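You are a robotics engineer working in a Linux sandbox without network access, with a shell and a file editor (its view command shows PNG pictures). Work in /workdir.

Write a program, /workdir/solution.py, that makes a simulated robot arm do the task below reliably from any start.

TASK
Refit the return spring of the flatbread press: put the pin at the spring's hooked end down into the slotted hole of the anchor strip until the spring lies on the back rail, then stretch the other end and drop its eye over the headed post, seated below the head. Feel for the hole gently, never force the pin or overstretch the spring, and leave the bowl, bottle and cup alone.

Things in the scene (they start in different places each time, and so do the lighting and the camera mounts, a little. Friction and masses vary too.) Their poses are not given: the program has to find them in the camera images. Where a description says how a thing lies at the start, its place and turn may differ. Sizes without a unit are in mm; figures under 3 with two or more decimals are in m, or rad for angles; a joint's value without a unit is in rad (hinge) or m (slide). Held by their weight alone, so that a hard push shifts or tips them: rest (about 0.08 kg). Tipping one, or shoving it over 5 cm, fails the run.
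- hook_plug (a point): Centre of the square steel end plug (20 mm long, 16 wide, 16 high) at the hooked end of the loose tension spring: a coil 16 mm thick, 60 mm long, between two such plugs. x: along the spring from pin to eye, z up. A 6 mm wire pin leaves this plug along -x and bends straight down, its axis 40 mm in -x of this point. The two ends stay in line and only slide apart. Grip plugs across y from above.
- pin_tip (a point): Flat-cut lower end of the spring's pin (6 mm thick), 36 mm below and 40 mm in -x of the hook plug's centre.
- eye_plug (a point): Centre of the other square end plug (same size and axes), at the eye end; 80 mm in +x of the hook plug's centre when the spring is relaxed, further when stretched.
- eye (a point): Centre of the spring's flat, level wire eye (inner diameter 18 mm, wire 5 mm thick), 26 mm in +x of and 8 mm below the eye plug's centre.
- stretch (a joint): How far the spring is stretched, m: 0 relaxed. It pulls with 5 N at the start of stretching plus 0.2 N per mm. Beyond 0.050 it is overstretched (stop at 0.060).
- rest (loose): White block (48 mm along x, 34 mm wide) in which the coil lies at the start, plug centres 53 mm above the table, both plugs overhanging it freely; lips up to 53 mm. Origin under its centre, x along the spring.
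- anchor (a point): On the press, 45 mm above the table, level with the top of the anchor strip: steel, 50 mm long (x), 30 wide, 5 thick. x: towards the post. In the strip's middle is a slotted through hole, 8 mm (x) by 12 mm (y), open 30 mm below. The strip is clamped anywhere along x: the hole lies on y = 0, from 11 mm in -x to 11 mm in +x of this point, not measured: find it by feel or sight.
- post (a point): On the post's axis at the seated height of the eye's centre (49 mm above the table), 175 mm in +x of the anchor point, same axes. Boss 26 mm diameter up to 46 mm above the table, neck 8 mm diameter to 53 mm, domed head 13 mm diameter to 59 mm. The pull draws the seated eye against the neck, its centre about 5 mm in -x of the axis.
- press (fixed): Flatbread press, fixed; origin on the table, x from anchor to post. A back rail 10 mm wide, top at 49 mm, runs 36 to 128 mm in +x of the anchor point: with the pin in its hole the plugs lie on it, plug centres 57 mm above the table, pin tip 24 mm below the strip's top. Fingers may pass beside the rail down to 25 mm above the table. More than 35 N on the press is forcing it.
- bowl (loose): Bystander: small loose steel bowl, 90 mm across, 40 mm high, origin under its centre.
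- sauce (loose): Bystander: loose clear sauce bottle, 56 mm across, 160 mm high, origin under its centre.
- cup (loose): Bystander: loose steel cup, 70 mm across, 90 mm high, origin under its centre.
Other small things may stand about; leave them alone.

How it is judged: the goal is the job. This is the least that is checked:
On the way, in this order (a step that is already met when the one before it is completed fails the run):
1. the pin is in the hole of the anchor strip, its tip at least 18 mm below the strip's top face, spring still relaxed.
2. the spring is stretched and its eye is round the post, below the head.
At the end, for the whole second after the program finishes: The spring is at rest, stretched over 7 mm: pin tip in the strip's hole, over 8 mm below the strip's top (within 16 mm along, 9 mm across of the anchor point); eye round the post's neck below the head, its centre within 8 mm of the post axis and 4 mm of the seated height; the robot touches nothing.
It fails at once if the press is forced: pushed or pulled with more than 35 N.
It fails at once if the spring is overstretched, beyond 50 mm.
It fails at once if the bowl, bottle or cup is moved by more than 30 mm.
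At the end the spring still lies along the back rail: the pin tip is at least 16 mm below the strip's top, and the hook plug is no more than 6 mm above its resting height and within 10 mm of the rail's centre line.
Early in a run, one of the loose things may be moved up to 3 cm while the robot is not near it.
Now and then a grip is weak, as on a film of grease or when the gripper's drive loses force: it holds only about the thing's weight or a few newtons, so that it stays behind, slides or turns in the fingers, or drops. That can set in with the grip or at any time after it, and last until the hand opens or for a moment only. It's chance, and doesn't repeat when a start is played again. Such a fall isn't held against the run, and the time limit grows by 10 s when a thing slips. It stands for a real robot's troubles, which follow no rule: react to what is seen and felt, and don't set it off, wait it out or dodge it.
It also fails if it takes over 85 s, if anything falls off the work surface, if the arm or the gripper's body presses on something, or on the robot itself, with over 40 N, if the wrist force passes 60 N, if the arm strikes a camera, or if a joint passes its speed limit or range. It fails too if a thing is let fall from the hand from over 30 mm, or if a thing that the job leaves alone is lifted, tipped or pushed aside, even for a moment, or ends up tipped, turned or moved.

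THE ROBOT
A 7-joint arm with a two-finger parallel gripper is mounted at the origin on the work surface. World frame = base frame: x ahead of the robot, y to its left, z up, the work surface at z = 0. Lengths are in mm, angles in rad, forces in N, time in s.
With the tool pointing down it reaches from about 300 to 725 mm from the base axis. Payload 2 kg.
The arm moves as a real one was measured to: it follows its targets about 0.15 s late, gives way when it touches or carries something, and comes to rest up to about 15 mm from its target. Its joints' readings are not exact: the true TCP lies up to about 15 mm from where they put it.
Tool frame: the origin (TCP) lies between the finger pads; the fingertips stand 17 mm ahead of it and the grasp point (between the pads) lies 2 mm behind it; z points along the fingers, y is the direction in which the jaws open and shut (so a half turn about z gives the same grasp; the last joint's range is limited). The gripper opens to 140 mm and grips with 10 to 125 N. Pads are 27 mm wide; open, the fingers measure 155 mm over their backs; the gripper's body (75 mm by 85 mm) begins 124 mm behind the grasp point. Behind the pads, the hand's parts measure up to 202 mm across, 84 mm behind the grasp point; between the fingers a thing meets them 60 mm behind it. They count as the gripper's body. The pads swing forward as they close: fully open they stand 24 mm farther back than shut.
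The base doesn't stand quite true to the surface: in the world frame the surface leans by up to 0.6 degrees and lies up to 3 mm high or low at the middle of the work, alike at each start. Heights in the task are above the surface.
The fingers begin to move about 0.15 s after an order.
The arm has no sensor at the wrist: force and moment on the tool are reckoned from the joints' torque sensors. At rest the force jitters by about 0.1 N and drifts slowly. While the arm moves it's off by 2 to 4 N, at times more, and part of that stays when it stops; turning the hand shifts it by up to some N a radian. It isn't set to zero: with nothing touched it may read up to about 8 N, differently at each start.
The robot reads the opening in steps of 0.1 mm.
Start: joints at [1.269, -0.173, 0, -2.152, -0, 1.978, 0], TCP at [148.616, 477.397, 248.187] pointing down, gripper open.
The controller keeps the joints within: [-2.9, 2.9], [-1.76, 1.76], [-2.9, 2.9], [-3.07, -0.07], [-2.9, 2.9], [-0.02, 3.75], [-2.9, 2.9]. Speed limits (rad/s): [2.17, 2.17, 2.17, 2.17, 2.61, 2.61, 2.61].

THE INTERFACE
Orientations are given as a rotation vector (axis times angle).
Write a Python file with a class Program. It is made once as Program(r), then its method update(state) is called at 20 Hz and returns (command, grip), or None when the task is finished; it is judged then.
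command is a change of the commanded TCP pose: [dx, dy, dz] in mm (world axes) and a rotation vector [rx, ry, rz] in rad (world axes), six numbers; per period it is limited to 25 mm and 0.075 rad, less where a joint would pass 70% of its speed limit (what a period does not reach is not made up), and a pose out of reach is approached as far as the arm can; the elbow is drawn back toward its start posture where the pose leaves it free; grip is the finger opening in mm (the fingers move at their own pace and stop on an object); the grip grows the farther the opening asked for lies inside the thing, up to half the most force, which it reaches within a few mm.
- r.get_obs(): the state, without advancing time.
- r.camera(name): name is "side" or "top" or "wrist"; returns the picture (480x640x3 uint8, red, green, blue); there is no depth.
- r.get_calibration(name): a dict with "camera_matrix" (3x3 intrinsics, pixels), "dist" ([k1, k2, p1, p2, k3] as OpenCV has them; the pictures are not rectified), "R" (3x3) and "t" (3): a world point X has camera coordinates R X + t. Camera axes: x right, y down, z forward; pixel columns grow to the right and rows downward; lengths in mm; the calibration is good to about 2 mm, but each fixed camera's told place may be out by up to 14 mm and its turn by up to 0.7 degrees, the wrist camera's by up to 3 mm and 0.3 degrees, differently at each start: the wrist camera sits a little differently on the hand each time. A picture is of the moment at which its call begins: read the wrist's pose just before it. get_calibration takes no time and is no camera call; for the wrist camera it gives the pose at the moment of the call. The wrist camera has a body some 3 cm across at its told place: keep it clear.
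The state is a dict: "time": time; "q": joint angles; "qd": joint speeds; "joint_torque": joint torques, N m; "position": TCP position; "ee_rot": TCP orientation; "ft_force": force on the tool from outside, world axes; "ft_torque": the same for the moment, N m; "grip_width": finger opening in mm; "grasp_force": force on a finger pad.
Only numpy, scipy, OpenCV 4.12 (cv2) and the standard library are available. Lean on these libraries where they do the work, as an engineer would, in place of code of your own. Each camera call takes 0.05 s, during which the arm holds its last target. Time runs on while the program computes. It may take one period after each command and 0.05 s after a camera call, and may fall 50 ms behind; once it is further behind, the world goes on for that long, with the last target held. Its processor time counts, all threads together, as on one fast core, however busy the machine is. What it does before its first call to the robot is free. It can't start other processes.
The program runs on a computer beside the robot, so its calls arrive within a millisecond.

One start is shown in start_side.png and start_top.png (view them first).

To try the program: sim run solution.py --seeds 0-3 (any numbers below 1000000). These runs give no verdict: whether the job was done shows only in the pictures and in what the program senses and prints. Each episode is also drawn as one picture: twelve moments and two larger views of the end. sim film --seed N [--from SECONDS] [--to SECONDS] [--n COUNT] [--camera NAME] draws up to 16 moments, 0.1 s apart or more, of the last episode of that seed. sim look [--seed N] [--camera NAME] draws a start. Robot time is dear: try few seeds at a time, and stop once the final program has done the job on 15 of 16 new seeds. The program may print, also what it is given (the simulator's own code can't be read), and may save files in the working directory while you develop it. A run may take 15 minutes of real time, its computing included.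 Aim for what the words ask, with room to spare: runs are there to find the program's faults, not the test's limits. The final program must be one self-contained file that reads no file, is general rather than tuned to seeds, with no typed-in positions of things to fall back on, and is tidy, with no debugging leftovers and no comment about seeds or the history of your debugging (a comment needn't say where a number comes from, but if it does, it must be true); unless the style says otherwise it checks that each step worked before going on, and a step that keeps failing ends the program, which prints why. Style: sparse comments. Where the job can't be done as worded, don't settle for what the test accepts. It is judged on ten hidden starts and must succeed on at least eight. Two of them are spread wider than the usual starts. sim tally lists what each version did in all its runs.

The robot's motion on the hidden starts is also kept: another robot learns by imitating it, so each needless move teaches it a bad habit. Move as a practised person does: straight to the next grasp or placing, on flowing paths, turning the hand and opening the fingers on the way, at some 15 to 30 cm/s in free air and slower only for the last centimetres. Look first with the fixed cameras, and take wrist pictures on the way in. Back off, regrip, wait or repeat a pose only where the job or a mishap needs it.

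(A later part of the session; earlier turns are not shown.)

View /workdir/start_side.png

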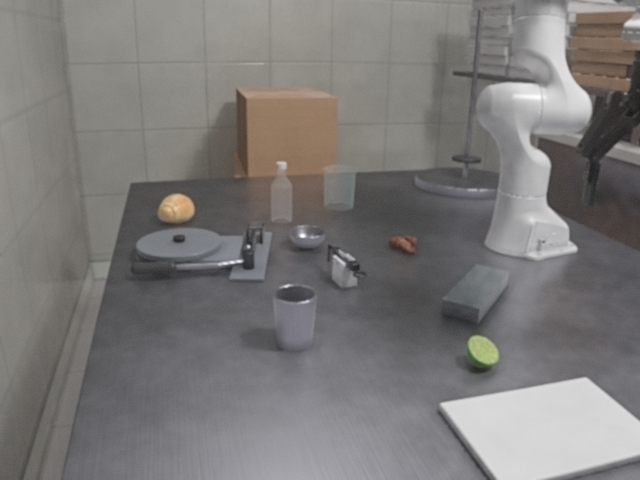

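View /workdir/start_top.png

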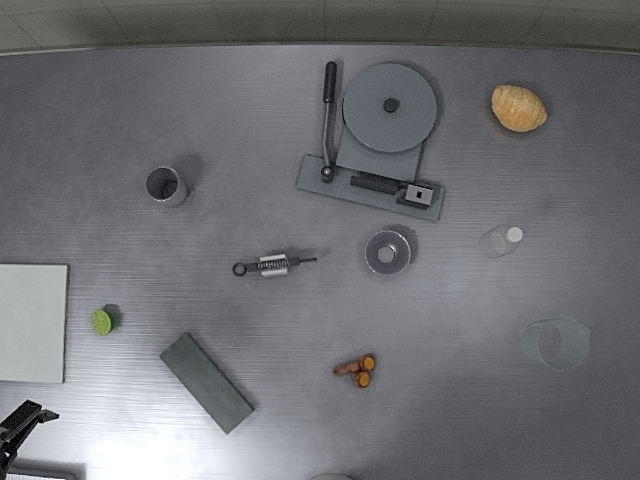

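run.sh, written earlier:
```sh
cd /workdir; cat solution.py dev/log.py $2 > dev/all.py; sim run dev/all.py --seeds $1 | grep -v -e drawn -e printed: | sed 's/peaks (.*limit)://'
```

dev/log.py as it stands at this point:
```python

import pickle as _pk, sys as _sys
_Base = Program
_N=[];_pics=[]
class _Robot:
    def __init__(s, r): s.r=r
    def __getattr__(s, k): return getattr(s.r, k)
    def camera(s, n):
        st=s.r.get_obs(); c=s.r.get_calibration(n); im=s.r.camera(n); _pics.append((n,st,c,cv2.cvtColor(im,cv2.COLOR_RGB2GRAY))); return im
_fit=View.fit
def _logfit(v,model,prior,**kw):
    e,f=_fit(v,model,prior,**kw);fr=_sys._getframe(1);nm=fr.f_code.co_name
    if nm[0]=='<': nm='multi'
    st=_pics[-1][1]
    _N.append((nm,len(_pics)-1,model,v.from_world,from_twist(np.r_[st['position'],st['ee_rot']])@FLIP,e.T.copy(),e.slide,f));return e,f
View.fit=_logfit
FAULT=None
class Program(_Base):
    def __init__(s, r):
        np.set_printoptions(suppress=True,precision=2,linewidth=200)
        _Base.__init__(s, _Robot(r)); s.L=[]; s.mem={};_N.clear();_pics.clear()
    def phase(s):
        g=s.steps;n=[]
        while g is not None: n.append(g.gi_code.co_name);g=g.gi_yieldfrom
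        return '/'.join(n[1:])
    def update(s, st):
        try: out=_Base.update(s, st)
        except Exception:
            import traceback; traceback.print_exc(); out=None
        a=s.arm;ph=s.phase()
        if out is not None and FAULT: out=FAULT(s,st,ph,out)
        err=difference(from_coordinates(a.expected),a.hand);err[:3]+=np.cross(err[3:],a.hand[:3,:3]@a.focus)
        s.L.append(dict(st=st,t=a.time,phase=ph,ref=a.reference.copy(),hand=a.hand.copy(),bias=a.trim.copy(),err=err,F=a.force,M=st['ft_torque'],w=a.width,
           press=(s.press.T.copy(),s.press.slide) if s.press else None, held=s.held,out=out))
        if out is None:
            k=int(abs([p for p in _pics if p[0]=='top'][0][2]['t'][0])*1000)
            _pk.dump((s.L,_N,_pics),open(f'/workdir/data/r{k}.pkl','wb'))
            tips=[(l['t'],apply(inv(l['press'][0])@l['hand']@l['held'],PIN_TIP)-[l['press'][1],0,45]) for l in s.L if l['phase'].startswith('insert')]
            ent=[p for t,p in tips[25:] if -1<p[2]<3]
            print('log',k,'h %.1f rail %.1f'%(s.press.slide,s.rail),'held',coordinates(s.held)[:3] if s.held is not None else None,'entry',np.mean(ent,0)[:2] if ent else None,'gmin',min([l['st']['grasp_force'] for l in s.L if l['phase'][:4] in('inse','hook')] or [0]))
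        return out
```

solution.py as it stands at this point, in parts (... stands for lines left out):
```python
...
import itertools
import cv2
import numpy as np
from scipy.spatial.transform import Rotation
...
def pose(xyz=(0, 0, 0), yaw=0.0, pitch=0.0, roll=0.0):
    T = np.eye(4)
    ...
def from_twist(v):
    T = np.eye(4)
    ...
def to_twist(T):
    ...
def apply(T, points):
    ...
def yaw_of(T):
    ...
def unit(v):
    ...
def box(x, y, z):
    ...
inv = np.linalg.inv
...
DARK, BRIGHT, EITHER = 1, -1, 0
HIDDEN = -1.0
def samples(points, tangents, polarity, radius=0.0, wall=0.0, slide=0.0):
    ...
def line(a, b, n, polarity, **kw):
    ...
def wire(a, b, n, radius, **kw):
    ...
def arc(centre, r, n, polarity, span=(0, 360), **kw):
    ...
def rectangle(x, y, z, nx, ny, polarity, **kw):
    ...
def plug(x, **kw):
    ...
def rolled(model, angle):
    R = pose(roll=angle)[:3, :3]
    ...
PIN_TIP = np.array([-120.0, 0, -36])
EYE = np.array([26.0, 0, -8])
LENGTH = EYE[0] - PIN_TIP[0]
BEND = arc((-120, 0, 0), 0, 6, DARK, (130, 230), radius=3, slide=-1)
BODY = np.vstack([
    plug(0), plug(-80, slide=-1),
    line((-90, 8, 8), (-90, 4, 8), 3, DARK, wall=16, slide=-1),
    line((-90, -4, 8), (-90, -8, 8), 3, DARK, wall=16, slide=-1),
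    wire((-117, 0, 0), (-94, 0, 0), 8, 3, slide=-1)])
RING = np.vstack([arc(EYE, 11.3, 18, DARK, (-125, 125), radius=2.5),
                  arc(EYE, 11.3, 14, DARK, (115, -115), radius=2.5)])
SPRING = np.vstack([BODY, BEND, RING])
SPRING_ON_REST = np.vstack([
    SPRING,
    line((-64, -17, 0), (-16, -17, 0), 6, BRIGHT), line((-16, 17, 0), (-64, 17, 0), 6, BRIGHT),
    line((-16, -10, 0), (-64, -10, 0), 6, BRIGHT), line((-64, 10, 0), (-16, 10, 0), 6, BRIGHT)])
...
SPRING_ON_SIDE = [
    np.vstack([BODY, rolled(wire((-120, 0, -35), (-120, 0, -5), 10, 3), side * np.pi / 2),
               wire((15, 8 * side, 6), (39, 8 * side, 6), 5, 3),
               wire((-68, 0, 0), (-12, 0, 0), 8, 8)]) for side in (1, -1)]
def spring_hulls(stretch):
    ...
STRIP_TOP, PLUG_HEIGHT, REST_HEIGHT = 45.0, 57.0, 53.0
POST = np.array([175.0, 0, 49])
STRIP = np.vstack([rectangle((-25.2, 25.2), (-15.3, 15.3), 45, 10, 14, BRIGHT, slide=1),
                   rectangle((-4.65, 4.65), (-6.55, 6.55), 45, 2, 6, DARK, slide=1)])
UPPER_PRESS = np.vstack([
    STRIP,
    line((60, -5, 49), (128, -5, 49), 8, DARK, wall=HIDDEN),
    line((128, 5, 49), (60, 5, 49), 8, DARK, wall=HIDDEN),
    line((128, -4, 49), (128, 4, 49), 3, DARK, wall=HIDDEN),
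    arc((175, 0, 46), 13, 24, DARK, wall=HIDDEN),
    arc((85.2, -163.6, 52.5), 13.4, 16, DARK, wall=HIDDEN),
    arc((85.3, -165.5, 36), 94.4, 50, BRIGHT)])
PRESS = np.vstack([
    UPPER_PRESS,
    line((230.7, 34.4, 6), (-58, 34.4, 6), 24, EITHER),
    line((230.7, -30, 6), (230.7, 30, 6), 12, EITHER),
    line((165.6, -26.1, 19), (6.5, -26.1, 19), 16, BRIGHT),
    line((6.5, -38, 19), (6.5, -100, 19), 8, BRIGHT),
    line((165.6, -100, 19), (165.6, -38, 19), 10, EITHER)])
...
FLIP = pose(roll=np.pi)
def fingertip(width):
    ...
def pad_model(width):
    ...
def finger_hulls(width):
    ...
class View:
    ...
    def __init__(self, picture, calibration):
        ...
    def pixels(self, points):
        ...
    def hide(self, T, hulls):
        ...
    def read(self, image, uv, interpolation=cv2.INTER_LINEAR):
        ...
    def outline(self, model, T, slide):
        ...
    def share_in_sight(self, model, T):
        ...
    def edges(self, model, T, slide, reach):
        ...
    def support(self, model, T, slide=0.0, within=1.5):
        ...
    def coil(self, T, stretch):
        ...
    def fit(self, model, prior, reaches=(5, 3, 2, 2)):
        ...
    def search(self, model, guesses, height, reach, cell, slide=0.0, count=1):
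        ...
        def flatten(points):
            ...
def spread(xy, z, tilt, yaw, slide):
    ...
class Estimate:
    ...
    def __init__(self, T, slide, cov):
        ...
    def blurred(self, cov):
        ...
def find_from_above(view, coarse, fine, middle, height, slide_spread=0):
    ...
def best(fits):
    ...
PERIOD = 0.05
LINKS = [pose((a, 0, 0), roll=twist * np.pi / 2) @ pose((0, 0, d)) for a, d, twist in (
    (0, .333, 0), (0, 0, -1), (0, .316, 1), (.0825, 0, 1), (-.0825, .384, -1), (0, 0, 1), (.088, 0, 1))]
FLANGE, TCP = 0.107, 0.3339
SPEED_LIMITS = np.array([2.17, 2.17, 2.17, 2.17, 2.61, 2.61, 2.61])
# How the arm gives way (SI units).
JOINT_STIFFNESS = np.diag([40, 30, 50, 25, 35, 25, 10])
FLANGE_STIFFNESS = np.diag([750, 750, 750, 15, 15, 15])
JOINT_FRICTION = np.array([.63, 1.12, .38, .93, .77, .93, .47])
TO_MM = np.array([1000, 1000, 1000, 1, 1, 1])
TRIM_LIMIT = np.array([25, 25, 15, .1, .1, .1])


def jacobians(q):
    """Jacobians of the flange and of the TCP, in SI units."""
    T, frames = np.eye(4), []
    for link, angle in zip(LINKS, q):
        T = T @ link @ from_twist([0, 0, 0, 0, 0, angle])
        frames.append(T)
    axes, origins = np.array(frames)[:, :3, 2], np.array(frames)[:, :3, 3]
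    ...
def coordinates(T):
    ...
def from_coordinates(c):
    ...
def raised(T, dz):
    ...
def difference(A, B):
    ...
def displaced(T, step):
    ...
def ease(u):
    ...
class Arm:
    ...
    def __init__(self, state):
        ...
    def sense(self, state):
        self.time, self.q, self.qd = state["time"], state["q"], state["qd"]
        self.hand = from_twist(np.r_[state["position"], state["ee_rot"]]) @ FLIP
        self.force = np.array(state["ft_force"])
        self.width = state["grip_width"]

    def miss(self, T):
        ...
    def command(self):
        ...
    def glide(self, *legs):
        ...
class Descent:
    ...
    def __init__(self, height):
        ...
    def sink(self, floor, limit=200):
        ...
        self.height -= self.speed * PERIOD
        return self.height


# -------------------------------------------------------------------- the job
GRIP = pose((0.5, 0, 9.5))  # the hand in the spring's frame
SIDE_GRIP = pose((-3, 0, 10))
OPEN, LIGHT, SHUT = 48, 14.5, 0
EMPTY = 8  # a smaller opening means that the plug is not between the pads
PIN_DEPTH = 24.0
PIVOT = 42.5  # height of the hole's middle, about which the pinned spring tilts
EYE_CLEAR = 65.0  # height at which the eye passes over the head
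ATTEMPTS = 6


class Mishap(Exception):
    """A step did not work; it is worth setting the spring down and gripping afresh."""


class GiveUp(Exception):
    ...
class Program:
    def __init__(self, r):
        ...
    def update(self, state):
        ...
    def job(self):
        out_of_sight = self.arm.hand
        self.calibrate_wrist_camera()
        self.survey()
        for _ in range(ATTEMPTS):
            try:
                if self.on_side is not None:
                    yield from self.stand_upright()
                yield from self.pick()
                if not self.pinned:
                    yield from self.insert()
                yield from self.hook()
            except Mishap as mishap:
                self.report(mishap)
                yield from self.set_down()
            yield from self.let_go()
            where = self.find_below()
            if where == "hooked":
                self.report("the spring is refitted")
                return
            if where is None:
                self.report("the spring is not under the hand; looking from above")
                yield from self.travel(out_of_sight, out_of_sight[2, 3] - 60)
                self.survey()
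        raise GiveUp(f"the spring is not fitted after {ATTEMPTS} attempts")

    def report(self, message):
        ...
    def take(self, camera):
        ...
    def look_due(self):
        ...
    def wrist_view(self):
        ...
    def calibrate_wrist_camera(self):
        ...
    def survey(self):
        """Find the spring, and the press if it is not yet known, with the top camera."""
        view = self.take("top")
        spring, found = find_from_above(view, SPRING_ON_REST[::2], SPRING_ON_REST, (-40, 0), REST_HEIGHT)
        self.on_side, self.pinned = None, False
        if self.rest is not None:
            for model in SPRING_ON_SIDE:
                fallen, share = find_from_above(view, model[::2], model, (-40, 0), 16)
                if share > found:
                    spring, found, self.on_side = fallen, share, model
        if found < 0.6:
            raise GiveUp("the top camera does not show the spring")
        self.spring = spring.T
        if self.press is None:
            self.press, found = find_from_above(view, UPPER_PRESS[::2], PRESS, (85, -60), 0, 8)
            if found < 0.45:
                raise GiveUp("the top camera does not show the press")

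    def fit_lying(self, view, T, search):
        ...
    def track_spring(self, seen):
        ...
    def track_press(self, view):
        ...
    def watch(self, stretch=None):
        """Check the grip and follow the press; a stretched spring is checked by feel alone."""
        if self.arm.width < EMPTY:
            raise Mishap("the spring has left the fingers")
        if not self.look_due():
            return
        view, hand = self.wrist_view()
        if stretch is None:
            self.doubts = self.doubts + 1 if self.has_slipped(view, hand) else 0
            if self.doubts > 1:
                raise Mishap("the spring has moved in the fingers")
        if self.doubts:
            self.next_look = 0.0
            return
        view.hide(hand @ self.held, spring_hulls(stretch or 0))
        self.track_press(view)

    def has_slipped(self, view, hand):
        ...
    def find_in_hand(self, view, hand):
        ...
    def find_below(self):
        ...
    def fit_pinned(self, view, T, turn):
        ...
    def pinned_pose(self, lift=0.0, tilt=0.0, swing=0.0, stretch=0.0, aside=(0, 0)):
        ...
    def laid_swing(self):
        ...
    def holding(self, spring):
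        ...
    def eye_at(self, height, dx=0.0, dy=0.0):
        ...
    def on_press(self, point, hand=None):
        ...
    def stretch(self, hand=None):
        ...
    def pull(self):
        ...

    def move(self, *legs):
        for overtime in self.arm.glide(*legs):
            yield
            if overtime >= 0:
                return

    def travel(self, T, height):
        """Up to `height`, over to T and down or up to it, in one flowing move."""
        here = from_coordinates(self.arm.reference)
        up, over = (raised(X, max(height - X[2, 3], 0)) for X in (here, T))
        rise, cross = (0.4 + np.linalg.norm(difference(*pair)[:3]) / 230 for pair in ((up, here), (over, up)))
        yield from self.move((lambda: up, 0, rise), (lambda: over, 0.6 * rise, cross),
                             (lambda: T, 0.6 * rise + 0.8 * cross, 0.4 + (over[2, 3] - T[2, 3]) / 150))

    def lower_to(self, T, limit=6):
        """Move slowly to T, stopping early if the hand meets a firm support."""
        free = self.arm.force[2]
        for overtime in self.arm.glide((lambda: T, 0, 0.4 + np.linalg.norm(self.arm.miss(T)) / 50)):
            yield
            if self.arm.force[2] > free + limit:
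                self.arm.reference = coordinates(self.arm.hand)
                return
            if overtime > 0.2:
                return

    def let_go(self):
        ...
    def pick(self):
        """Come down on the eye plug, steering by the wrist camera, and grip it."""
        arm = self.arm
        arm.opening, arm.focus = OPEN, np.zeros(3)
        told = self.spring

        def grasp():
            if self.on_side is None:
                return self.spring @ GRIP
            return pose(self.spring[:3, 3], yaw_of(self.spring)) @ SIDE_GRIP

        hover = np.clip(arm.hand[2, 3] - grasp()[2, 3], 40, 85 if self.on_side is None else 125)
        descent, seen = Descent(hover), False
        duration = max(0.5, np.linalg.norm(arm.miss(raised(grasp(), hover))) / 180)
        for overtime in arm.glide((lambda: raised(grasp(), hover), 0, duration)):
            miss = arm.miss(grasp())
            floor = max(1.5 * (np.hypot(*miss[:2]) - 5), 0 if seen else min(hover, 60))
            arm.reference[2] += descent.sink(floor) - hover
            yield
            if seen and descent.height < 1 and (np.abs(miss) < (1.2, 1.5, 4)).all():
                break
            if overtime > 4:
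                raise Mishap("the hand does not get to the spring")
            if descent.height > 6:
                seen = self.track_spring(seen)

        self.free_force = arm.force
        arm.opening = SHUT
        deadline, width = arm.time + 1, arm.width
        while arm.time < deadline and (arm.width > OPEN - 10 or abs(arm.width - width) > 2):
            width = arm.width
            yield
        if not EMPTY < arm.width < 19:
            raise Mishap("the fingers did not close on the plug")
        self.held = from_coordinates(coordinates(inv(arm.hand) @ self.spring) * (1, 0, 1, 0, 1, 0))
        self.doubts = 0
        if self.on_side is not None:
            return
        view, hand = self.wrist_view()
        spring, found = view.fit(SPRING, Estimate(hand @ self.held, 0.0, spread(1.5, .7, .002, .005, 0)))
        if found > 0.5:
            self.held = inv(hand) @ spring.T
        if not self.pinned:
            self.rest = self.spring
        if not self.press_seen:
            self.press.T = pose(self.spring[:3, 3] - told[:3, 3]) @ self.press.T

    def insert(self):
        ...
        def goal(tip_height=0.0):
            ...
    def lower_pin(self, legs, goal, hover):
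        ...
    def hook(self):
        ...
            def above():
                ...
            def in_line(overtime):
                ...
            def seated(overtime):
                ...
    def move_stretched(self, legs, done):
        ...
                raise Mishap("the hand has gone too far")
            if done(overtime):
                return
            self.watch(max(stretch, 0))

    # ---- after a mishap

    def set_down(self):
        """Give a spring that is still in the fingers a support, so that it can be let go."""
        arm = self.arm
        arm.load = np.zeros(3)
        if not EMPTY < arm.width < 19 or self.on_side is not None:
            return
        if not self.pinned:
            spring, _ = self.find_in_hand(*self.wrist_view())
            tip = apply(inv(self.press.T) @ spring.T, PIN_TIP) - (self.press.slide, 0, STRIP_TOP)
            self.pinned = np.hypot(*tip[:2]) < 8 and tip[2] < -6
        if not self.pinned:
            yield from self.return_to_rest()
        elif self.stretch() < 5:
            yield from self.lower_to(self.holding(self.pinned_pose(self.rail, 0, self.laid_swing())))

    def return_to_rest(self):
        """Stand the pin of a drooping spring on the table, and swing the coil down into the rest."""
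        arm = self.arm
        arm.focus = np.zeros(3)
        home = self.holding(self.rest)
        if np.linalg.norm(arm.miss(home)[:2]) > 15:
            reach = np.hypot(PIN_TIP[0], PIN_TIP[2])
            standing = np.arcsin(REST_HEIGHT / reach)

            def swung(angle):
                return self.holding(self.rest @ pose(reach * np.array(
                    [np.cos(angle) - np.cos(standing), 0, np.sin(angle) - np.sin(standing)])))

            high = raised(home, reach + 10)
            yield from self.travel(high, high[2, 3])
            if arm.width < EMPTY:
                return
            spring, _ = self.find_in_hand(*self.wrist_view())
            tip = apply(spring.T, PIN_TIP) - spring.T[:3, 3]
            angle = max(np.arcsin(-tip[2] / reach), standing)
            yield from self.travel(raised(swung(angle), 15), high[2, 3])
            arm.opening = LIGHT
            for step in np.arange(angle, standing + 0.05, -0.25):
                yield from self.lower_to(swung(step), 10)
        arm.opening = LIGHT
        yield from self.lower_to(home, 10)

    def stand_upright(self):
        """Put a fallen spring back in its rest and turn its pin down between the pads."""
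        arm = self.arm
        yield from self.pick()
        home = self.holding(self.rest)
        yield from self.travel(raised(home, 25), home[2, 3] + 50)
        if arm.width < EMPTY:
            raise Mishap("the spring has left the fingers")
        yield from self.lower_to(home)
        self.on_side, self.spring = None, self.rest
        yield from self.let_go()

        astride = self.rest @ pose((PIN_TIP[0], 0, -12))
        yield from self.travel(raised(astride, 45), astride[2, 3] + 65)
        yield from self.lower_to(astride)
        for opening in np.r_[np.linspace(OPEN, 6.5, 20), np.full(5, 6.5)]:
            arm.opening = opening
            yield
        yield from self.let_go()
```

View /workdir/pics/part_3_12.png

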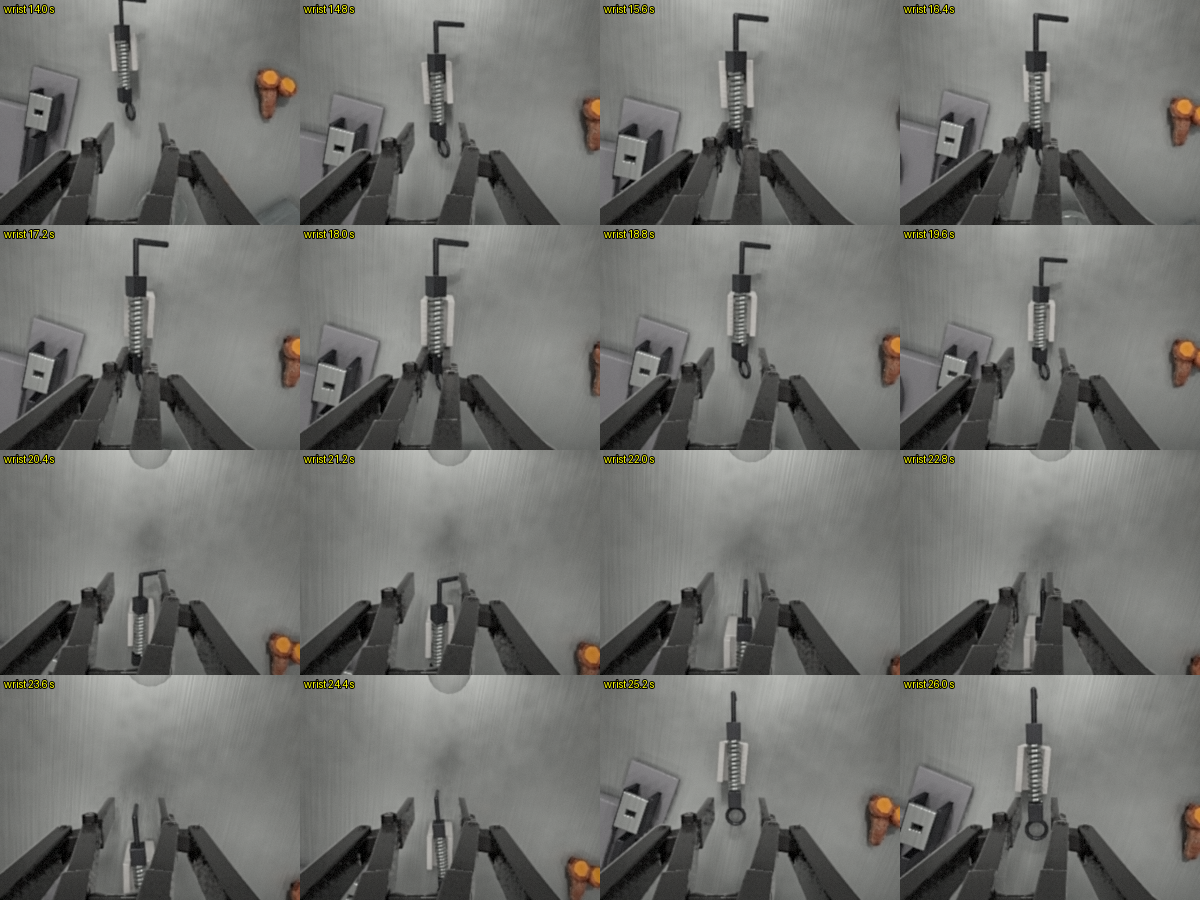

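```bash
cd /workdir && python3 - <<'E'
s=open('solution.py').read()
def rep(a,b):
    global s
    assert s.count(a)==1,a
    s=s.replace(a,b)
rep('''        self.width = state["grip_width"]

''','''        self.width, self.squeeze = state["grip_width"], state["grasp_force"]

    def gripping(self):
        return self.squeeze > 0.05 and self.width > EMPTY

''')
rep('''TRIM_LIMIT = np.array([25, 25, 15, .1, .1, .1])
''','''TRIM_LIMIT = np.array([25, 25, 15, .1, .1, .1])
OPEN, LIGHT, SHUT = 48, 14.5, 0
EMPTY = 8  # a smaller opening means that no plug is between the pads
''')
rep('''OPEN, LIGHT, SHUT = 48, 14.5, 0
EMPTY = 8  # a smaller opening means that the plug is not between the pads
PIN_DEPTH''','PIN_DEPTH')
rep('''        if self.arm.width < EMPTY:
            raise Mishap("the spring has left the fingers")
        if not self.look_due():''','''        if not self.arm.gripping():
            raise Mishap("the spring has left the fingers")
        if self.arm.squeeze < 12:
            raise Mishap("the grip has lost its force")
        if not self.look_due():''')
rep('''        """Move slowly to T, stopping early if the hand meets a firm support."""
        free = self.arm.force[2]
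        for overtime in self.arm.glide((lambda: T, 0, 0.4 + np.linalg.norm(self.arm.miss(T)) / 50)):
            yield
            if self.arm.force[2] > free + limit:
                self.arm.reference = coordinates(self.arm.hand)
                return
            if overtime > 0.2:
                return
''','''        """Move slowly to T, stopping early at a firm support or if the grip is lost."""
        arm, free = self.arm, self.arm.force[2]
        for overtime in arm.glide((lambda: T, 0, 0.4 + np.linalg.norm(arm.miss(T)) / 50)):
            if arm.opening < OPEN and not arm.gripping():
                return
            yield
            if arm.force[2] > free + limit:
                arm.reference = coordinates(arm.hand)
                return
            if overtime > 0.2:
                return
''')
rep('''        if not EMPTY < arm.width < 19 or self.on_side is not None:
            return
''','''        if not arm.gripping() or self.held is None or self.on_side is not None:
            return
''')
rep('''            if arm.width < EMPTY:
                return
            spring, _''','''            if not arm.gripping():
                return
            spring, _''')
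rep('''        if arm.width < EMPTY:
            raise Mishap("the spring has left the fingers")
        yield from self.lower_to(home)''','''        if not arm.gripping():
            raise Mishap("the spring has left the fingers")
        yield from self.lower_to(home)''')
rep('''        arm.opening, arm.focus = OPEN, np.zeros(3)
        told = self.spring
''','''        arm.opening, arm.focus = OPEN, np.zeros(3)
        told, self.held = self.spring, None
''')
open('solution.py','w').write(s)
l=open('dev/log.py').read()
l=l.replace("FAULT=None","FAULT=None;GREASE=False")
l=l.replace("        try: out=_Base","        try: out=_Base",1)
l+='''
_sense=Arm.sense
def _s2(a,st):
    _sense(a,st)
    if GREASE and a.squeeze>0.05: a.squeeze=60
Arm.sense=_s2
'''
l=l.replace("for l in s.L if l['phase'].startswith('insert')]","for l in s.L if l['phase'].startswith('insert') and l['held'] is not None]")
open('dev/log.py','w').write(l)
E
cat > dev/fB.py <<'E'

GREASE=True
def FAULT(s,st,ph,out):   # very light grip from the first lift until the hand opens
    m=s.mem
    if ph.startswith('insert'): m.setdefault('t',st['time'])
    if 't' in m and not m.get('done'):
        if out[1]>30: m['done']=1
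        else: return out[0],(15.9 if st['grip_width']<15.8 or st['grasp_force']>0.01 else out[1])
    return out
E
sh dev/run.sh 14 dev/fB.py
```

```text
seed 14: ran (18.98 s, 0.13 s of it while the program computed)
   {'wrist_N': 11.01, 'joint_speed': 0.44}
    5.3 s: the spring has moved in the fingers
    17.7 s: the spring is refitted
    log 44069 h 1.9 rail 0.9 held [-0.17 -0.35 -8.75] entry [0.34 0.55] gmin 1.4965082332491875
1 run
```

```bash
cd /workdir && python3 dev/show.py 44069 l 4.3 9 | cut -c1-20,105-220; sim film --seed 14 --from 4.4 --to 8.9 --n 16 --camera wrist; sim tally | tail -3
```

```text
4.33 pick e [-0.3  1 w48.0 g0 
4.38 pick e [-0.4  0 w48.0 g0 
4.43 pick e [ 0.0  0w48.0 g0 
4.48 pick e [ 0.7 -0w48.0 g0 
4.53 pick e [ 1.0 -0w48.0 g0 
4.58 pick e [ 1.0 -0w48.0 g0 
4.63 pick e [ 0.8 -0w38.1 g0 
4.68 pick e [ 0.5  0w25.6 g0 
4.73 pick e [ 0.3  0 w13.8 g36 
4.83 insert/lower e  My-0.01 w12.5 g63 tip[-39.2  64.1 -25.5] eye[-71.9 106.4  -1.4] p-0.1
4.88 insert/lower e  My-0.07 w12.5 g63 tip[-39.2  64.7 -26.0] eye[-71.9 106.8  -1.7] p-0.1
4.93 insert/lower e  My-0.03 w12.5 g63 tip[-39.2  64.9 -26.3] eye[-71.9 107.0  -1.9] p-0.2
5.03 insert/lower e  My0.01 w15.8 g63 tip[-40.4  64.8 -28.6] eye[-73.3 106.6  -3.7] p-0.4
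5.08 insert/lower e  My0.13 w15.9 g2 tip[-40.5  65.0 -28.1] eye[-73.3 106.7  -3.2] p-0.3
5.13 insert/lower e  My0.12 w15.9 g2 tip[-40.4  65.1 -27.1] eye[-73.3 106.7  -2.3] p-0.3
5.23 insert/lower e  My0.06 w15.9 g1 tip[-40.4  64.7 -22.4] eye[-73.3 106.5   2.4] p-0.3
5.38 set_down/ret e  My0.12 w15.9 g1 tip[-40.5  62.5  -7.6] eye[-73.4 104.4  17.3] p-0.3
5.43 set_down/ret e  My0.12 w15.9 g1 tip[-40.4  62.4  -2.9] eye[-73.4 104.2  22.1] p-0.4
5.48 set_down/ret e  My-0.07 w15.9 g1 tip[-40.2  62.6   0.4] eye[-73.1 104.5  25.5] p-0.4
5.53 set_down/ret e  My-0.04 w15.9 g1 tip[-40.2  62.9   1.8] eye[-73.2 104.8  26.8] p-0.4
5.58 set_down/ret e  My-0.04 w15.9 g2 tip[-40.0  64.5   0.7] eye[-72.9 106.3  25.8] p-0.4
5.63 set_down/ret e  My-0.03 w15.9 g1 tip[-39.6  66.1  -1.8] eye[-72.6 107.9  23.4] p-0.5
5.68 set_down/ret e  My0.05 w15.9 g2 tip[-39.6  67.0  -4.8] eye[-72.5 108.7  20.3] p-0.4
5.73 set_down/ret e  My0.06 w15.9 g2 tip[-39.6  66.9  -7.7] eye[-72.5 108.7  17.3] p-0.4
5.78 set_down/ret e  My0.09 w15.9 g2 tip[-39.9  66.4 -10.1] eye[-72.7 108.2  14.7] p-0.3
5.83 set_down/ret e  My0.07 w15.9 g2 tip[-40.2  65.8 -12.4] eye[-73.0 107.6  12.3] p-0.3
5.88 set_down/ret e  My0.09 w15.9 g2 tip[-40.5  65.5 -14.6] eye[-73.3 107.3  10.1] p-0.3
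5.93 set_down/ret e  My0.05 w15.9 g2 tip[-40.8  65.4 -16.8] eye[-73.6 107.1   7.9] p-0.3
5.98 set_down/ret e  My0.01 w15.9 g2 tip[-41.1  65.3 -19.1] eye[-74.0 107.0   5.6] p-0.3
6.03 let_go e [-0.2 -0.75 w15.9 g11 tip[-41.1  64.9 -20.8] eye[-73.9 106.5   3.9] p-0.3
6.08 let_go e [-0.5 50 w15.9 g6 tip[-40.8  64.5 -20.6] eye[-73.6 106.2   4.3] p-0.3
6.13 let_go e [-0.6 -0.44 w15.9 g7 tip[-40.7  64.5 -20.8] eye[-73.5 106.2   4.2] p-0.4
6.18 let_go e [-0.4 36 w15.9 g4 tip[-40.7  64.5 -20.4] eye[-73.6 106.1   4.6] p-0.4
6.23 let_go/move e [My0.09 w25.9 g0 tip[-41.0  64.5 -20.4] eye[-73.8 106.2   4.6] p-0.4
6.28 let_go/move e [My0.13 w38.3 g0 tip[-41.2  65.0 -21.0] eye[-74.1 106.7   3.9] p-0.4
6.33 let_go/move e [My0.07 w47.4 g0 tip[-41.4  65.3 -21.8] eye[-74.3 107.1   3.1] p-0.4
6.38 let_go/move e [My0.06 w48.0 g0 tip[-41.5  65.6 -22.3] eye[-74.3 107.3   2.6] p-0.3
6.43 let_go/move e [My0.02 w48.0 g0 tip[-41.2  65.4 -22.3] eye[-74.1 107.2   2.6] p-0.4
6.48 let_go/move e [My0.05 w48.0 g0 tip[-41.0  64.9 -21.7] eye[-73.9 106.8   3.2] p-0.3
6.53 let_go/move e [My0.04 w48.0 g0 tip[-41.0  64.2 -20.0] eye[-73.8 106.1   4.8] p-0.3
6.58 let_go/move e [My0.02 w48.0 g0 tip[-41.1  63.3 -16.7] eye[-74.0 105.3   8.1] p-0.3
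6.63 let_go/move e [My0.09 w48.0 g0 tip[-41.3  62.4 -11.6] eye[-74.2 104.3  13.1] p-0.3
6.68 let_go/move e [My0.07 w48.0 g0 tip[-41.6  61.5  -4.9] eye[-74.5 103.5  19.8] p-0.3
6.73 let_go/move e [My0.09 w48.0 g0 tip[-41.7  61.0   2.9] eye[-74.6 103.0  27.8] p-0.3
6.78 let_go/move e [My0.05 w48.0 g0 tip[-41.7  61.0  11.3] eye[-74.6 102.9  36.2] p-0.4
6.83 let_go/move e [My0.05 w48.0 g0 tip[-41.5  61.5  19.2] eye[-74.4 103.4  44.2] p-0.4
6.88 let_go/move e [My0.09 w48.0 g0 tip[-41.1  62.5  25.8] eye[-74.1 104.4  50.9] p-0.4
6.98 pick e [-0.6 -0w48.0 g0 
7.03 pick e [-0.6 -0 w48.0 g0 
7.08 pick e [-0.8 -0w48.0 g0 
7.18 pick e [-0.6 -1w48.0 g0 
7.23 pick e [-0.1 -1w48.0 g0 
7.28 pick e [ 0.4 -0w48.0 g0 
7.38 pick e [ 0.5 -0w48.0 g0 
7.43 pick e [ 0.1  0w48.0 g0 
7.48 pick e [-0.1  0w48.0 g0 
7.58 pick e [-0.3  0w48.0 g0 
7.63 pick e [-0.5 -0w48.0 g0 
7.68 pick e [-0.7 -1w48.0 g0 
7.78 pick e [-0.7 -1w48.0 g0 
7.83 pick e [-0.5 -0w48.0 g0 
7.88 pick e [-0.2 -0w48.0 g0 
7.98 pick e [ 0.7  0w48.0 g0 
8.03 pick e [ 0.7  0w48.0 g0 
8.08 pick e [ 0.6  0w48.0 g0 
8.13 pick e [ 0.6  0w48.0 g0 
8.18 pick e [ 0.5  0w48.0 g0 
8.23 pick e [ 0.3 -0w48.0 g0 
8.28 pick e [ 0.2 -0w48.0 g0 
8.33 pick e [ 0.0 -0w48.0 g0 
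8.38 pick e [-0.0 -0w48.0 g0 
8.43 pick e [-0.1 -0w38.1 g0 
8.48 pick e [-0.2 -0w25.6 g0 
8.53 pick e [-0.3 -0 w13.8 g37 
8.63 insert/lower e  My-0.05 w12.5 g62 tip[-39.6  61.8 -28.4] eye[-72.9 105.2  -3.7] p-0.3
8.68 insert/lower e  My0.02 w12.5 g62 tip[-39.5  61.8 -28.4] eye[-72.8 105.2  -3.7] p-0.3
8.73 insert/lower e  My0.01 w12.5 g62 tip[-39.4  61.8 -28.5] eye[-72.8 105.2  -3.7] p-0.3
8.83 insert/lower e  My0.07 w12.5 g62 tip[-39.6  62.4 -28.8] eye[-73.1 105.8  -3.7] p-0.4
8.88 insert/lower e  My0.01 w12.5 g62 tip[-39.5  62.6 -28.6] eye[-73.1 106.1  -3.4] p-0.5
8.93 insert/lower e  My-0.01 w12.5 g62 tip[-39.6  62.5 -27.9] eye[-73.1 105.9  -2.6] p-0.5
picture: /workdir/pics/part_4_14.png
version 14, dev/all.py: 1 runs, on seeds 0; peak wrist force 12 N, highest fall 0 mm, largest shift of a thing to be left alone 0 mm
version 15, dev/all.py: 1 runs, on seeds 14; peak wrist force 11 N, highest fall 0 mm, largest shift of a thing to be left alone 2 mm
The program as it stands hasn't run.
```

```bash
cd /workdir && cat > dev/fE.py <<'E'

GREASE=True
def FAULT(s,st,ph,out):   # very light grip from mid-carry until the hand opens
    m=s.mem
    if ph.startswith('insert') and np.linalg.norm(s.arm.miss(s.holding(s.rest))[:2])>45: m.setdefault('t',st['time'])
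    if 't' in m and not m.get('done'):
        if out[1]>30: m['done']=1
        else: return out[0],(15.9 if st['grip_width']<15.8 or st['grasp_force']>0.01 else out[1])
    return out
E
sh dev/run.sh 15 dev/fE.py; sim tally | tail -2
```

```text
seed 15: stopped at 85.00 s: out of time (85.0 s, 0.87 s of it while the program computed)
   {'wrist_N': 7.63, 'joint_speed': 0.37}
    6.4 s: the spring has moved in the fingers
    9.1 s: the spring is not under the hand; looking from above
    22.4 s: the hand does not get to the spring
    23.2 s: the spring is not under the hand; looking from above
    37.5 s: the hand does not get to the spring
    38.3 s: the spring is not under the hand; looking from above
    52.8 s: the hand does not get to the spring
    53.5 s: the spring is not under the hand; looking from above
    68.0 s: the hand does not get to the spring
    68.8 s: the spring is not under the hand; looking from above
    79.7 s: the spring has moved in the fingers
    81.3 s: the spring is not under the hand; looking from above
1 run
version 16, dev/all.py: 1 runs, on seeds 15; peak wrist force 8 N, highest fall 26 mm, largest shift of a thing to be left alone 63 mm
The program as it stands hasn't run.
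```

```bash
cd /workdir && sim film --seed 15 --from 5.6 --to 10.1 --n 16 --camera wrist;  sim film --seed 15 --from 11 --to 23 --n 16 --camera wrist; ls -t pics | head -3
```

```text
picture: /workdir/pics/part_5_15.png
picture: /workdir/pics/part_6_15.png
part_6_15.png
part_5_15.png
film_40_15.png
```

View /workdir/pics/part_5_15.png

View /workdir/pics/part_6_15.png

View /workdir/pics/film_40_15.png

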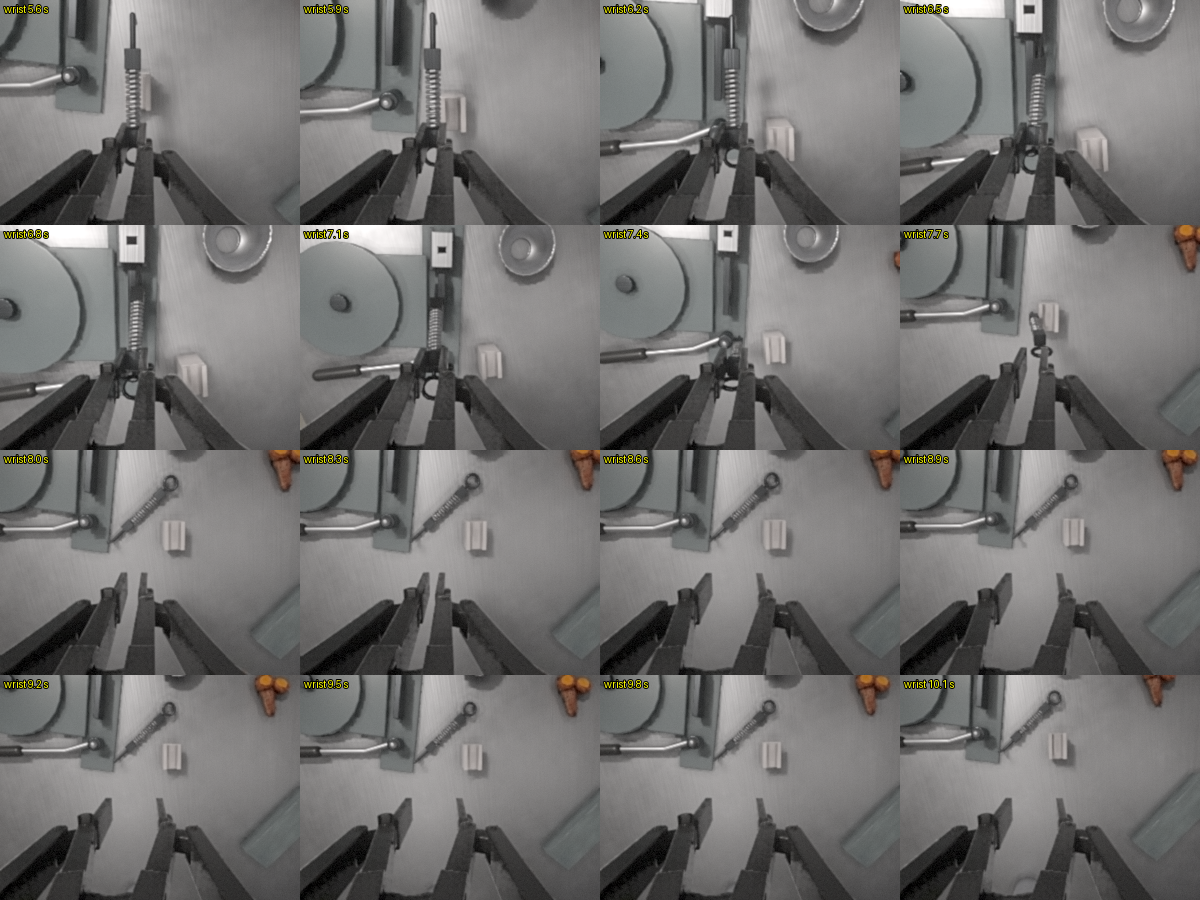

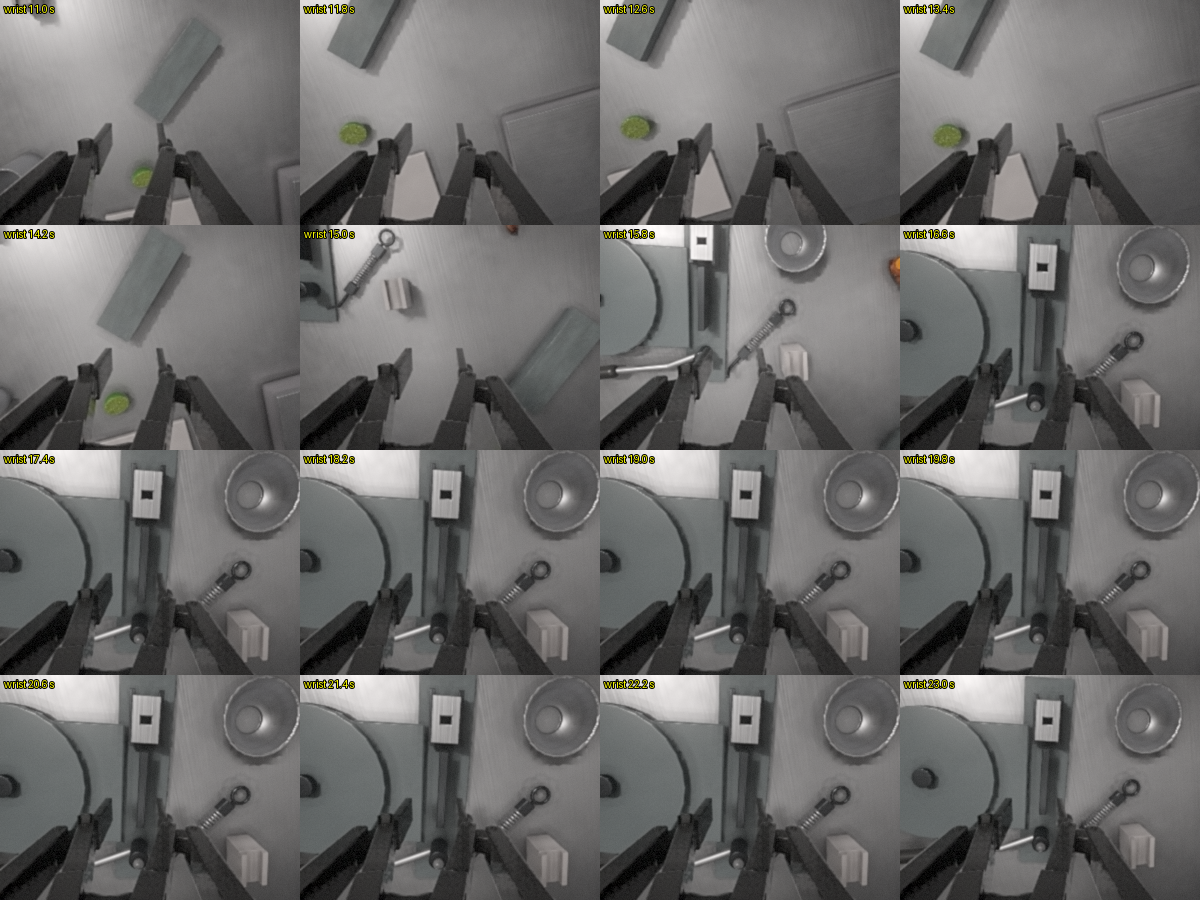

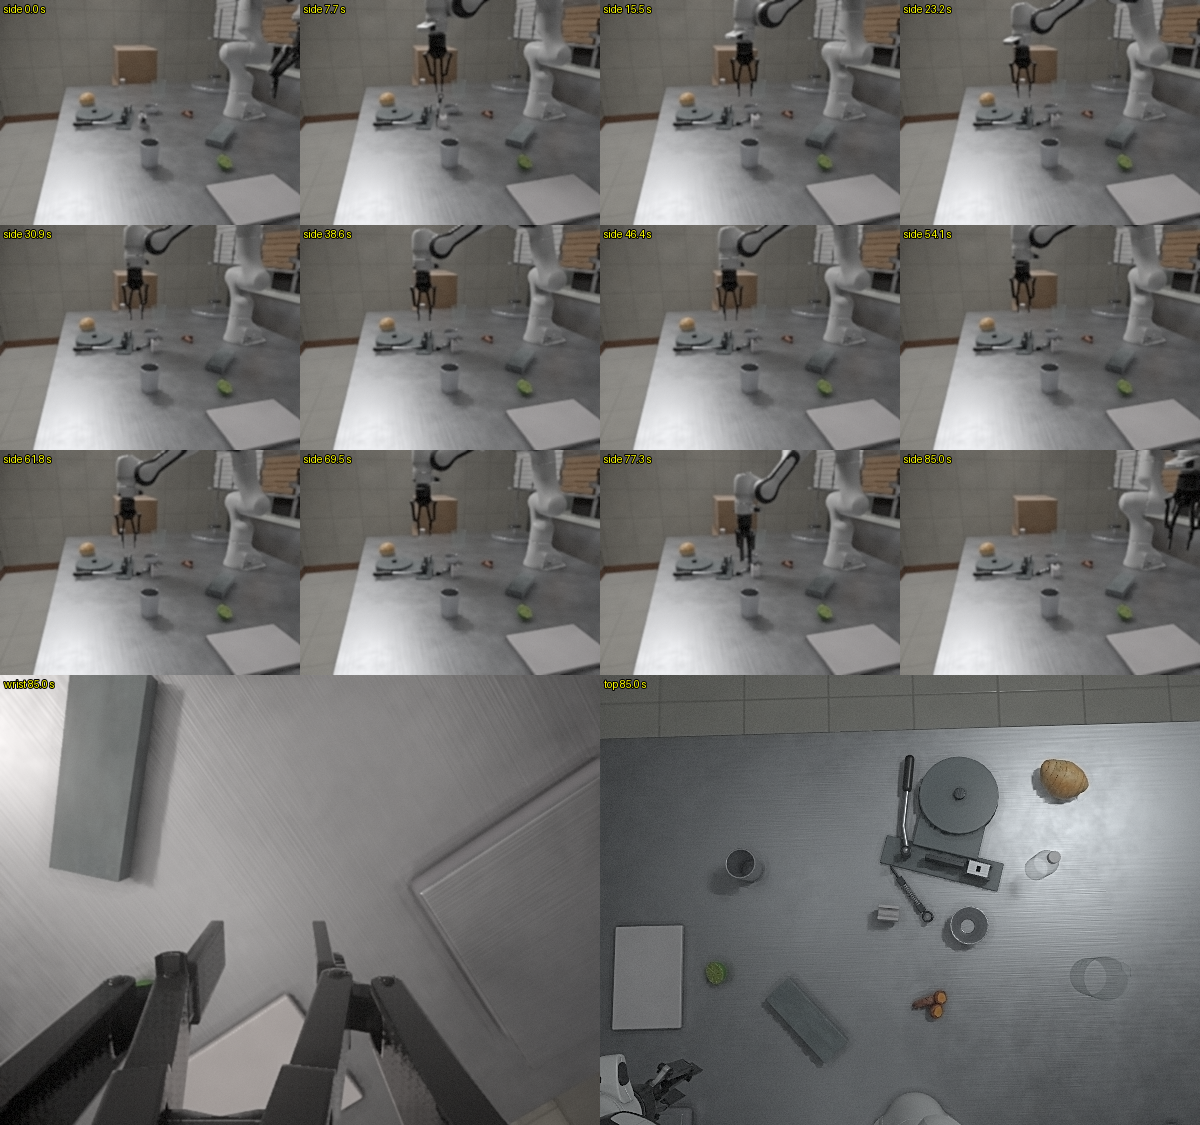

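```bash
cd /workdir && python3 - <<'E'
s=open('solution.py').read()
def rep(a,b):
    global s
    assert s.count(a)==1,a
    s=s.replace(a,b)
a=s.index('    def set_down(self):');b=s.index('    def return_to_rest(self):')
s=s[:a]+'''    def set_down(self):
        """Give a spring that is still in the fingers a support, so that it can be let go."""
        arm = self.arm
        arm.load = np.zeros(3)
        if self.held is None or self.on_side is not None:
            return
        laid = self.holding(self.pinned_pose(self.rail, 0, self.laid_swing()))
        if self.pinned:
            if self.stretch() < 5:
                yield from self.lower_to(laid)
            return
        if np.linalg.norm(arm.miss(laid)[:2]) < 20:
            yield from self.slide_pin_in(laid)
        if arm.gripping() and not self.pinned:
            yield from self.return_to_rest()

    def slide_pin_in(self, laid):
        """A pin that has drooped onto the strip slides into the hole as the hand comes down."""
        arm = self.arm

        def tip_height():
            spring, _ = self.find_in_hand(*self.wrist_view())
            return apply(inv(self.press.T) @ spring.T, PIN_TIP)[2] - STRIP_TOP

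        above = raised(laid, arm.reference[2] - laid[2, 3])
        yield from self.move((lambda: above, 0, 0.5))
        if arm.gripping() and tip_height() > -PIN_DEPTH - 8:
            arm.opening = LIGHT
            yield from self.lower_to(laid, 8)
            self.pinned = tip_height() < -PIN_DEPTH / 2
        self.pinned = self.pinned or not arm.gripping()

'''+s[b:]
rep('''    def travel(self, T, height):''','''    def travel(self, T, height, speed=120):''')
rep('''        rise, cross = (0.4 + np.linalg.norm(difference(*pair)[:3]) / 230 for pair in ((up, here), (over, up)))
        yield from self.move((lambda: up, 0, rise), (lambda: over, 0.6 * rise, cross),
                             (lambda: T, 0.6 * rise + 0.8 * cross, 0.4 + (over[2, 3] - T[2, 3]) / 150))
''','''        rise, cross, sink = (0.4 + np.linalg.norm(difference(A, B) * (1, 1, 1, 0, 0, speed)) / speed
                             for A, B in ((up, here), (over, up), (T, over)))
        yield from self.move((lambda: up, 0, rise), (lambda: over, 0.7 * rise, cross),
                             (lambda: T, 0.7 * rise + 0.8 * cross, sink))
''')
rep('self.travel(out_of_sight, out_of_sight[2, 3] - 60)','self.travel(out_of_sight, out_of_sight[2, 3] - 60, 250)')
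rep('''        view = self.take("top")
        spring, found = find_from_above(view, SPRING_ON_REST[::2], SPRING_ON_REST, (-40, 0), REST_HEIGHT)
        self.on_side, self.pinned = None, False
        if self.rest is not None:
            for model''','''        view = self.take("top")
        spring, found = find_from_above(view, SPRING_ON_REST[::2], SPRING_ON_REST, (-40, 0), REST_HEIGHT)
        self.on_side, self.pinned = None, False
        if self.rest is not None:
            if np.linalg.norm(difference(spring.T, self.rest)[:2]) > 40:
                found = 0
            view.hide(self.press.T, [box((-45, 195), (-18, 18), (0, 55))])
            for model''')
rep('''            raise GiveUp("the top camera does not show the spring")''','''            raise GiveUp("the top camera does not show the spring in its rest or on its side")''')
rep('ATTEMPTS = 6','ATTEMPTS = 4')
rep('''        duration = max(0.5, np.linalg.norm(arm.miss(raised(grasp(), hover))) / 180)
''','''        turn = abs(yaw_of(grasp()) - arm.reference[3])
        duration = max(0.5, turn, np.linalg.norm(arm.miss(raised(grasp(), hover))) / 180)
''')
open('solution.py','w').write(s)
E
cat > dev/fG.py <<'E'

GREASE=True
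def FAULT(s,st,ph,out):   # very light grip from arrival over the strip until the hand opens
    m=s.mem
    if ph.startswith('insert') and np.linalg.norm(s.arm.miss(s.holding(s.pinned_pose(0,0,s.laid_swing())))[:2])<15: m.setdefault('t',st['time'])
    if 't' in m and not m.get('done'):
        if out[1]>30: m['done']=1
        else: return out[0],(15.9 if st['grip_width']<15.8 or st['grasp_force']>0.01 else out[1])
    return out
E
sh dev/run.sh 16 dev/fG.py; sim tally | tail -2
```

```text
seed 16: ran (18.58 s, 0.13 s of it while the program computed)
   {'wrist_N': 10.44, 'joint_speed': 0.35}
    8.6 s: the spring has moved in the fingers
    17.3 s: the spring is refitted
    log 34366 h 3.1 rail 0.0 held [ 0.26 -0.33 -8.76] entry None gmin 1.3685465790331364
1 run
version 17, dev/all.py: 1 runs, on seeds 16; peak wrist force 10 N, highest fall 0 mm, largest shift of a thing to be left alone 0 mm
The program as it stands hasn't run.
```

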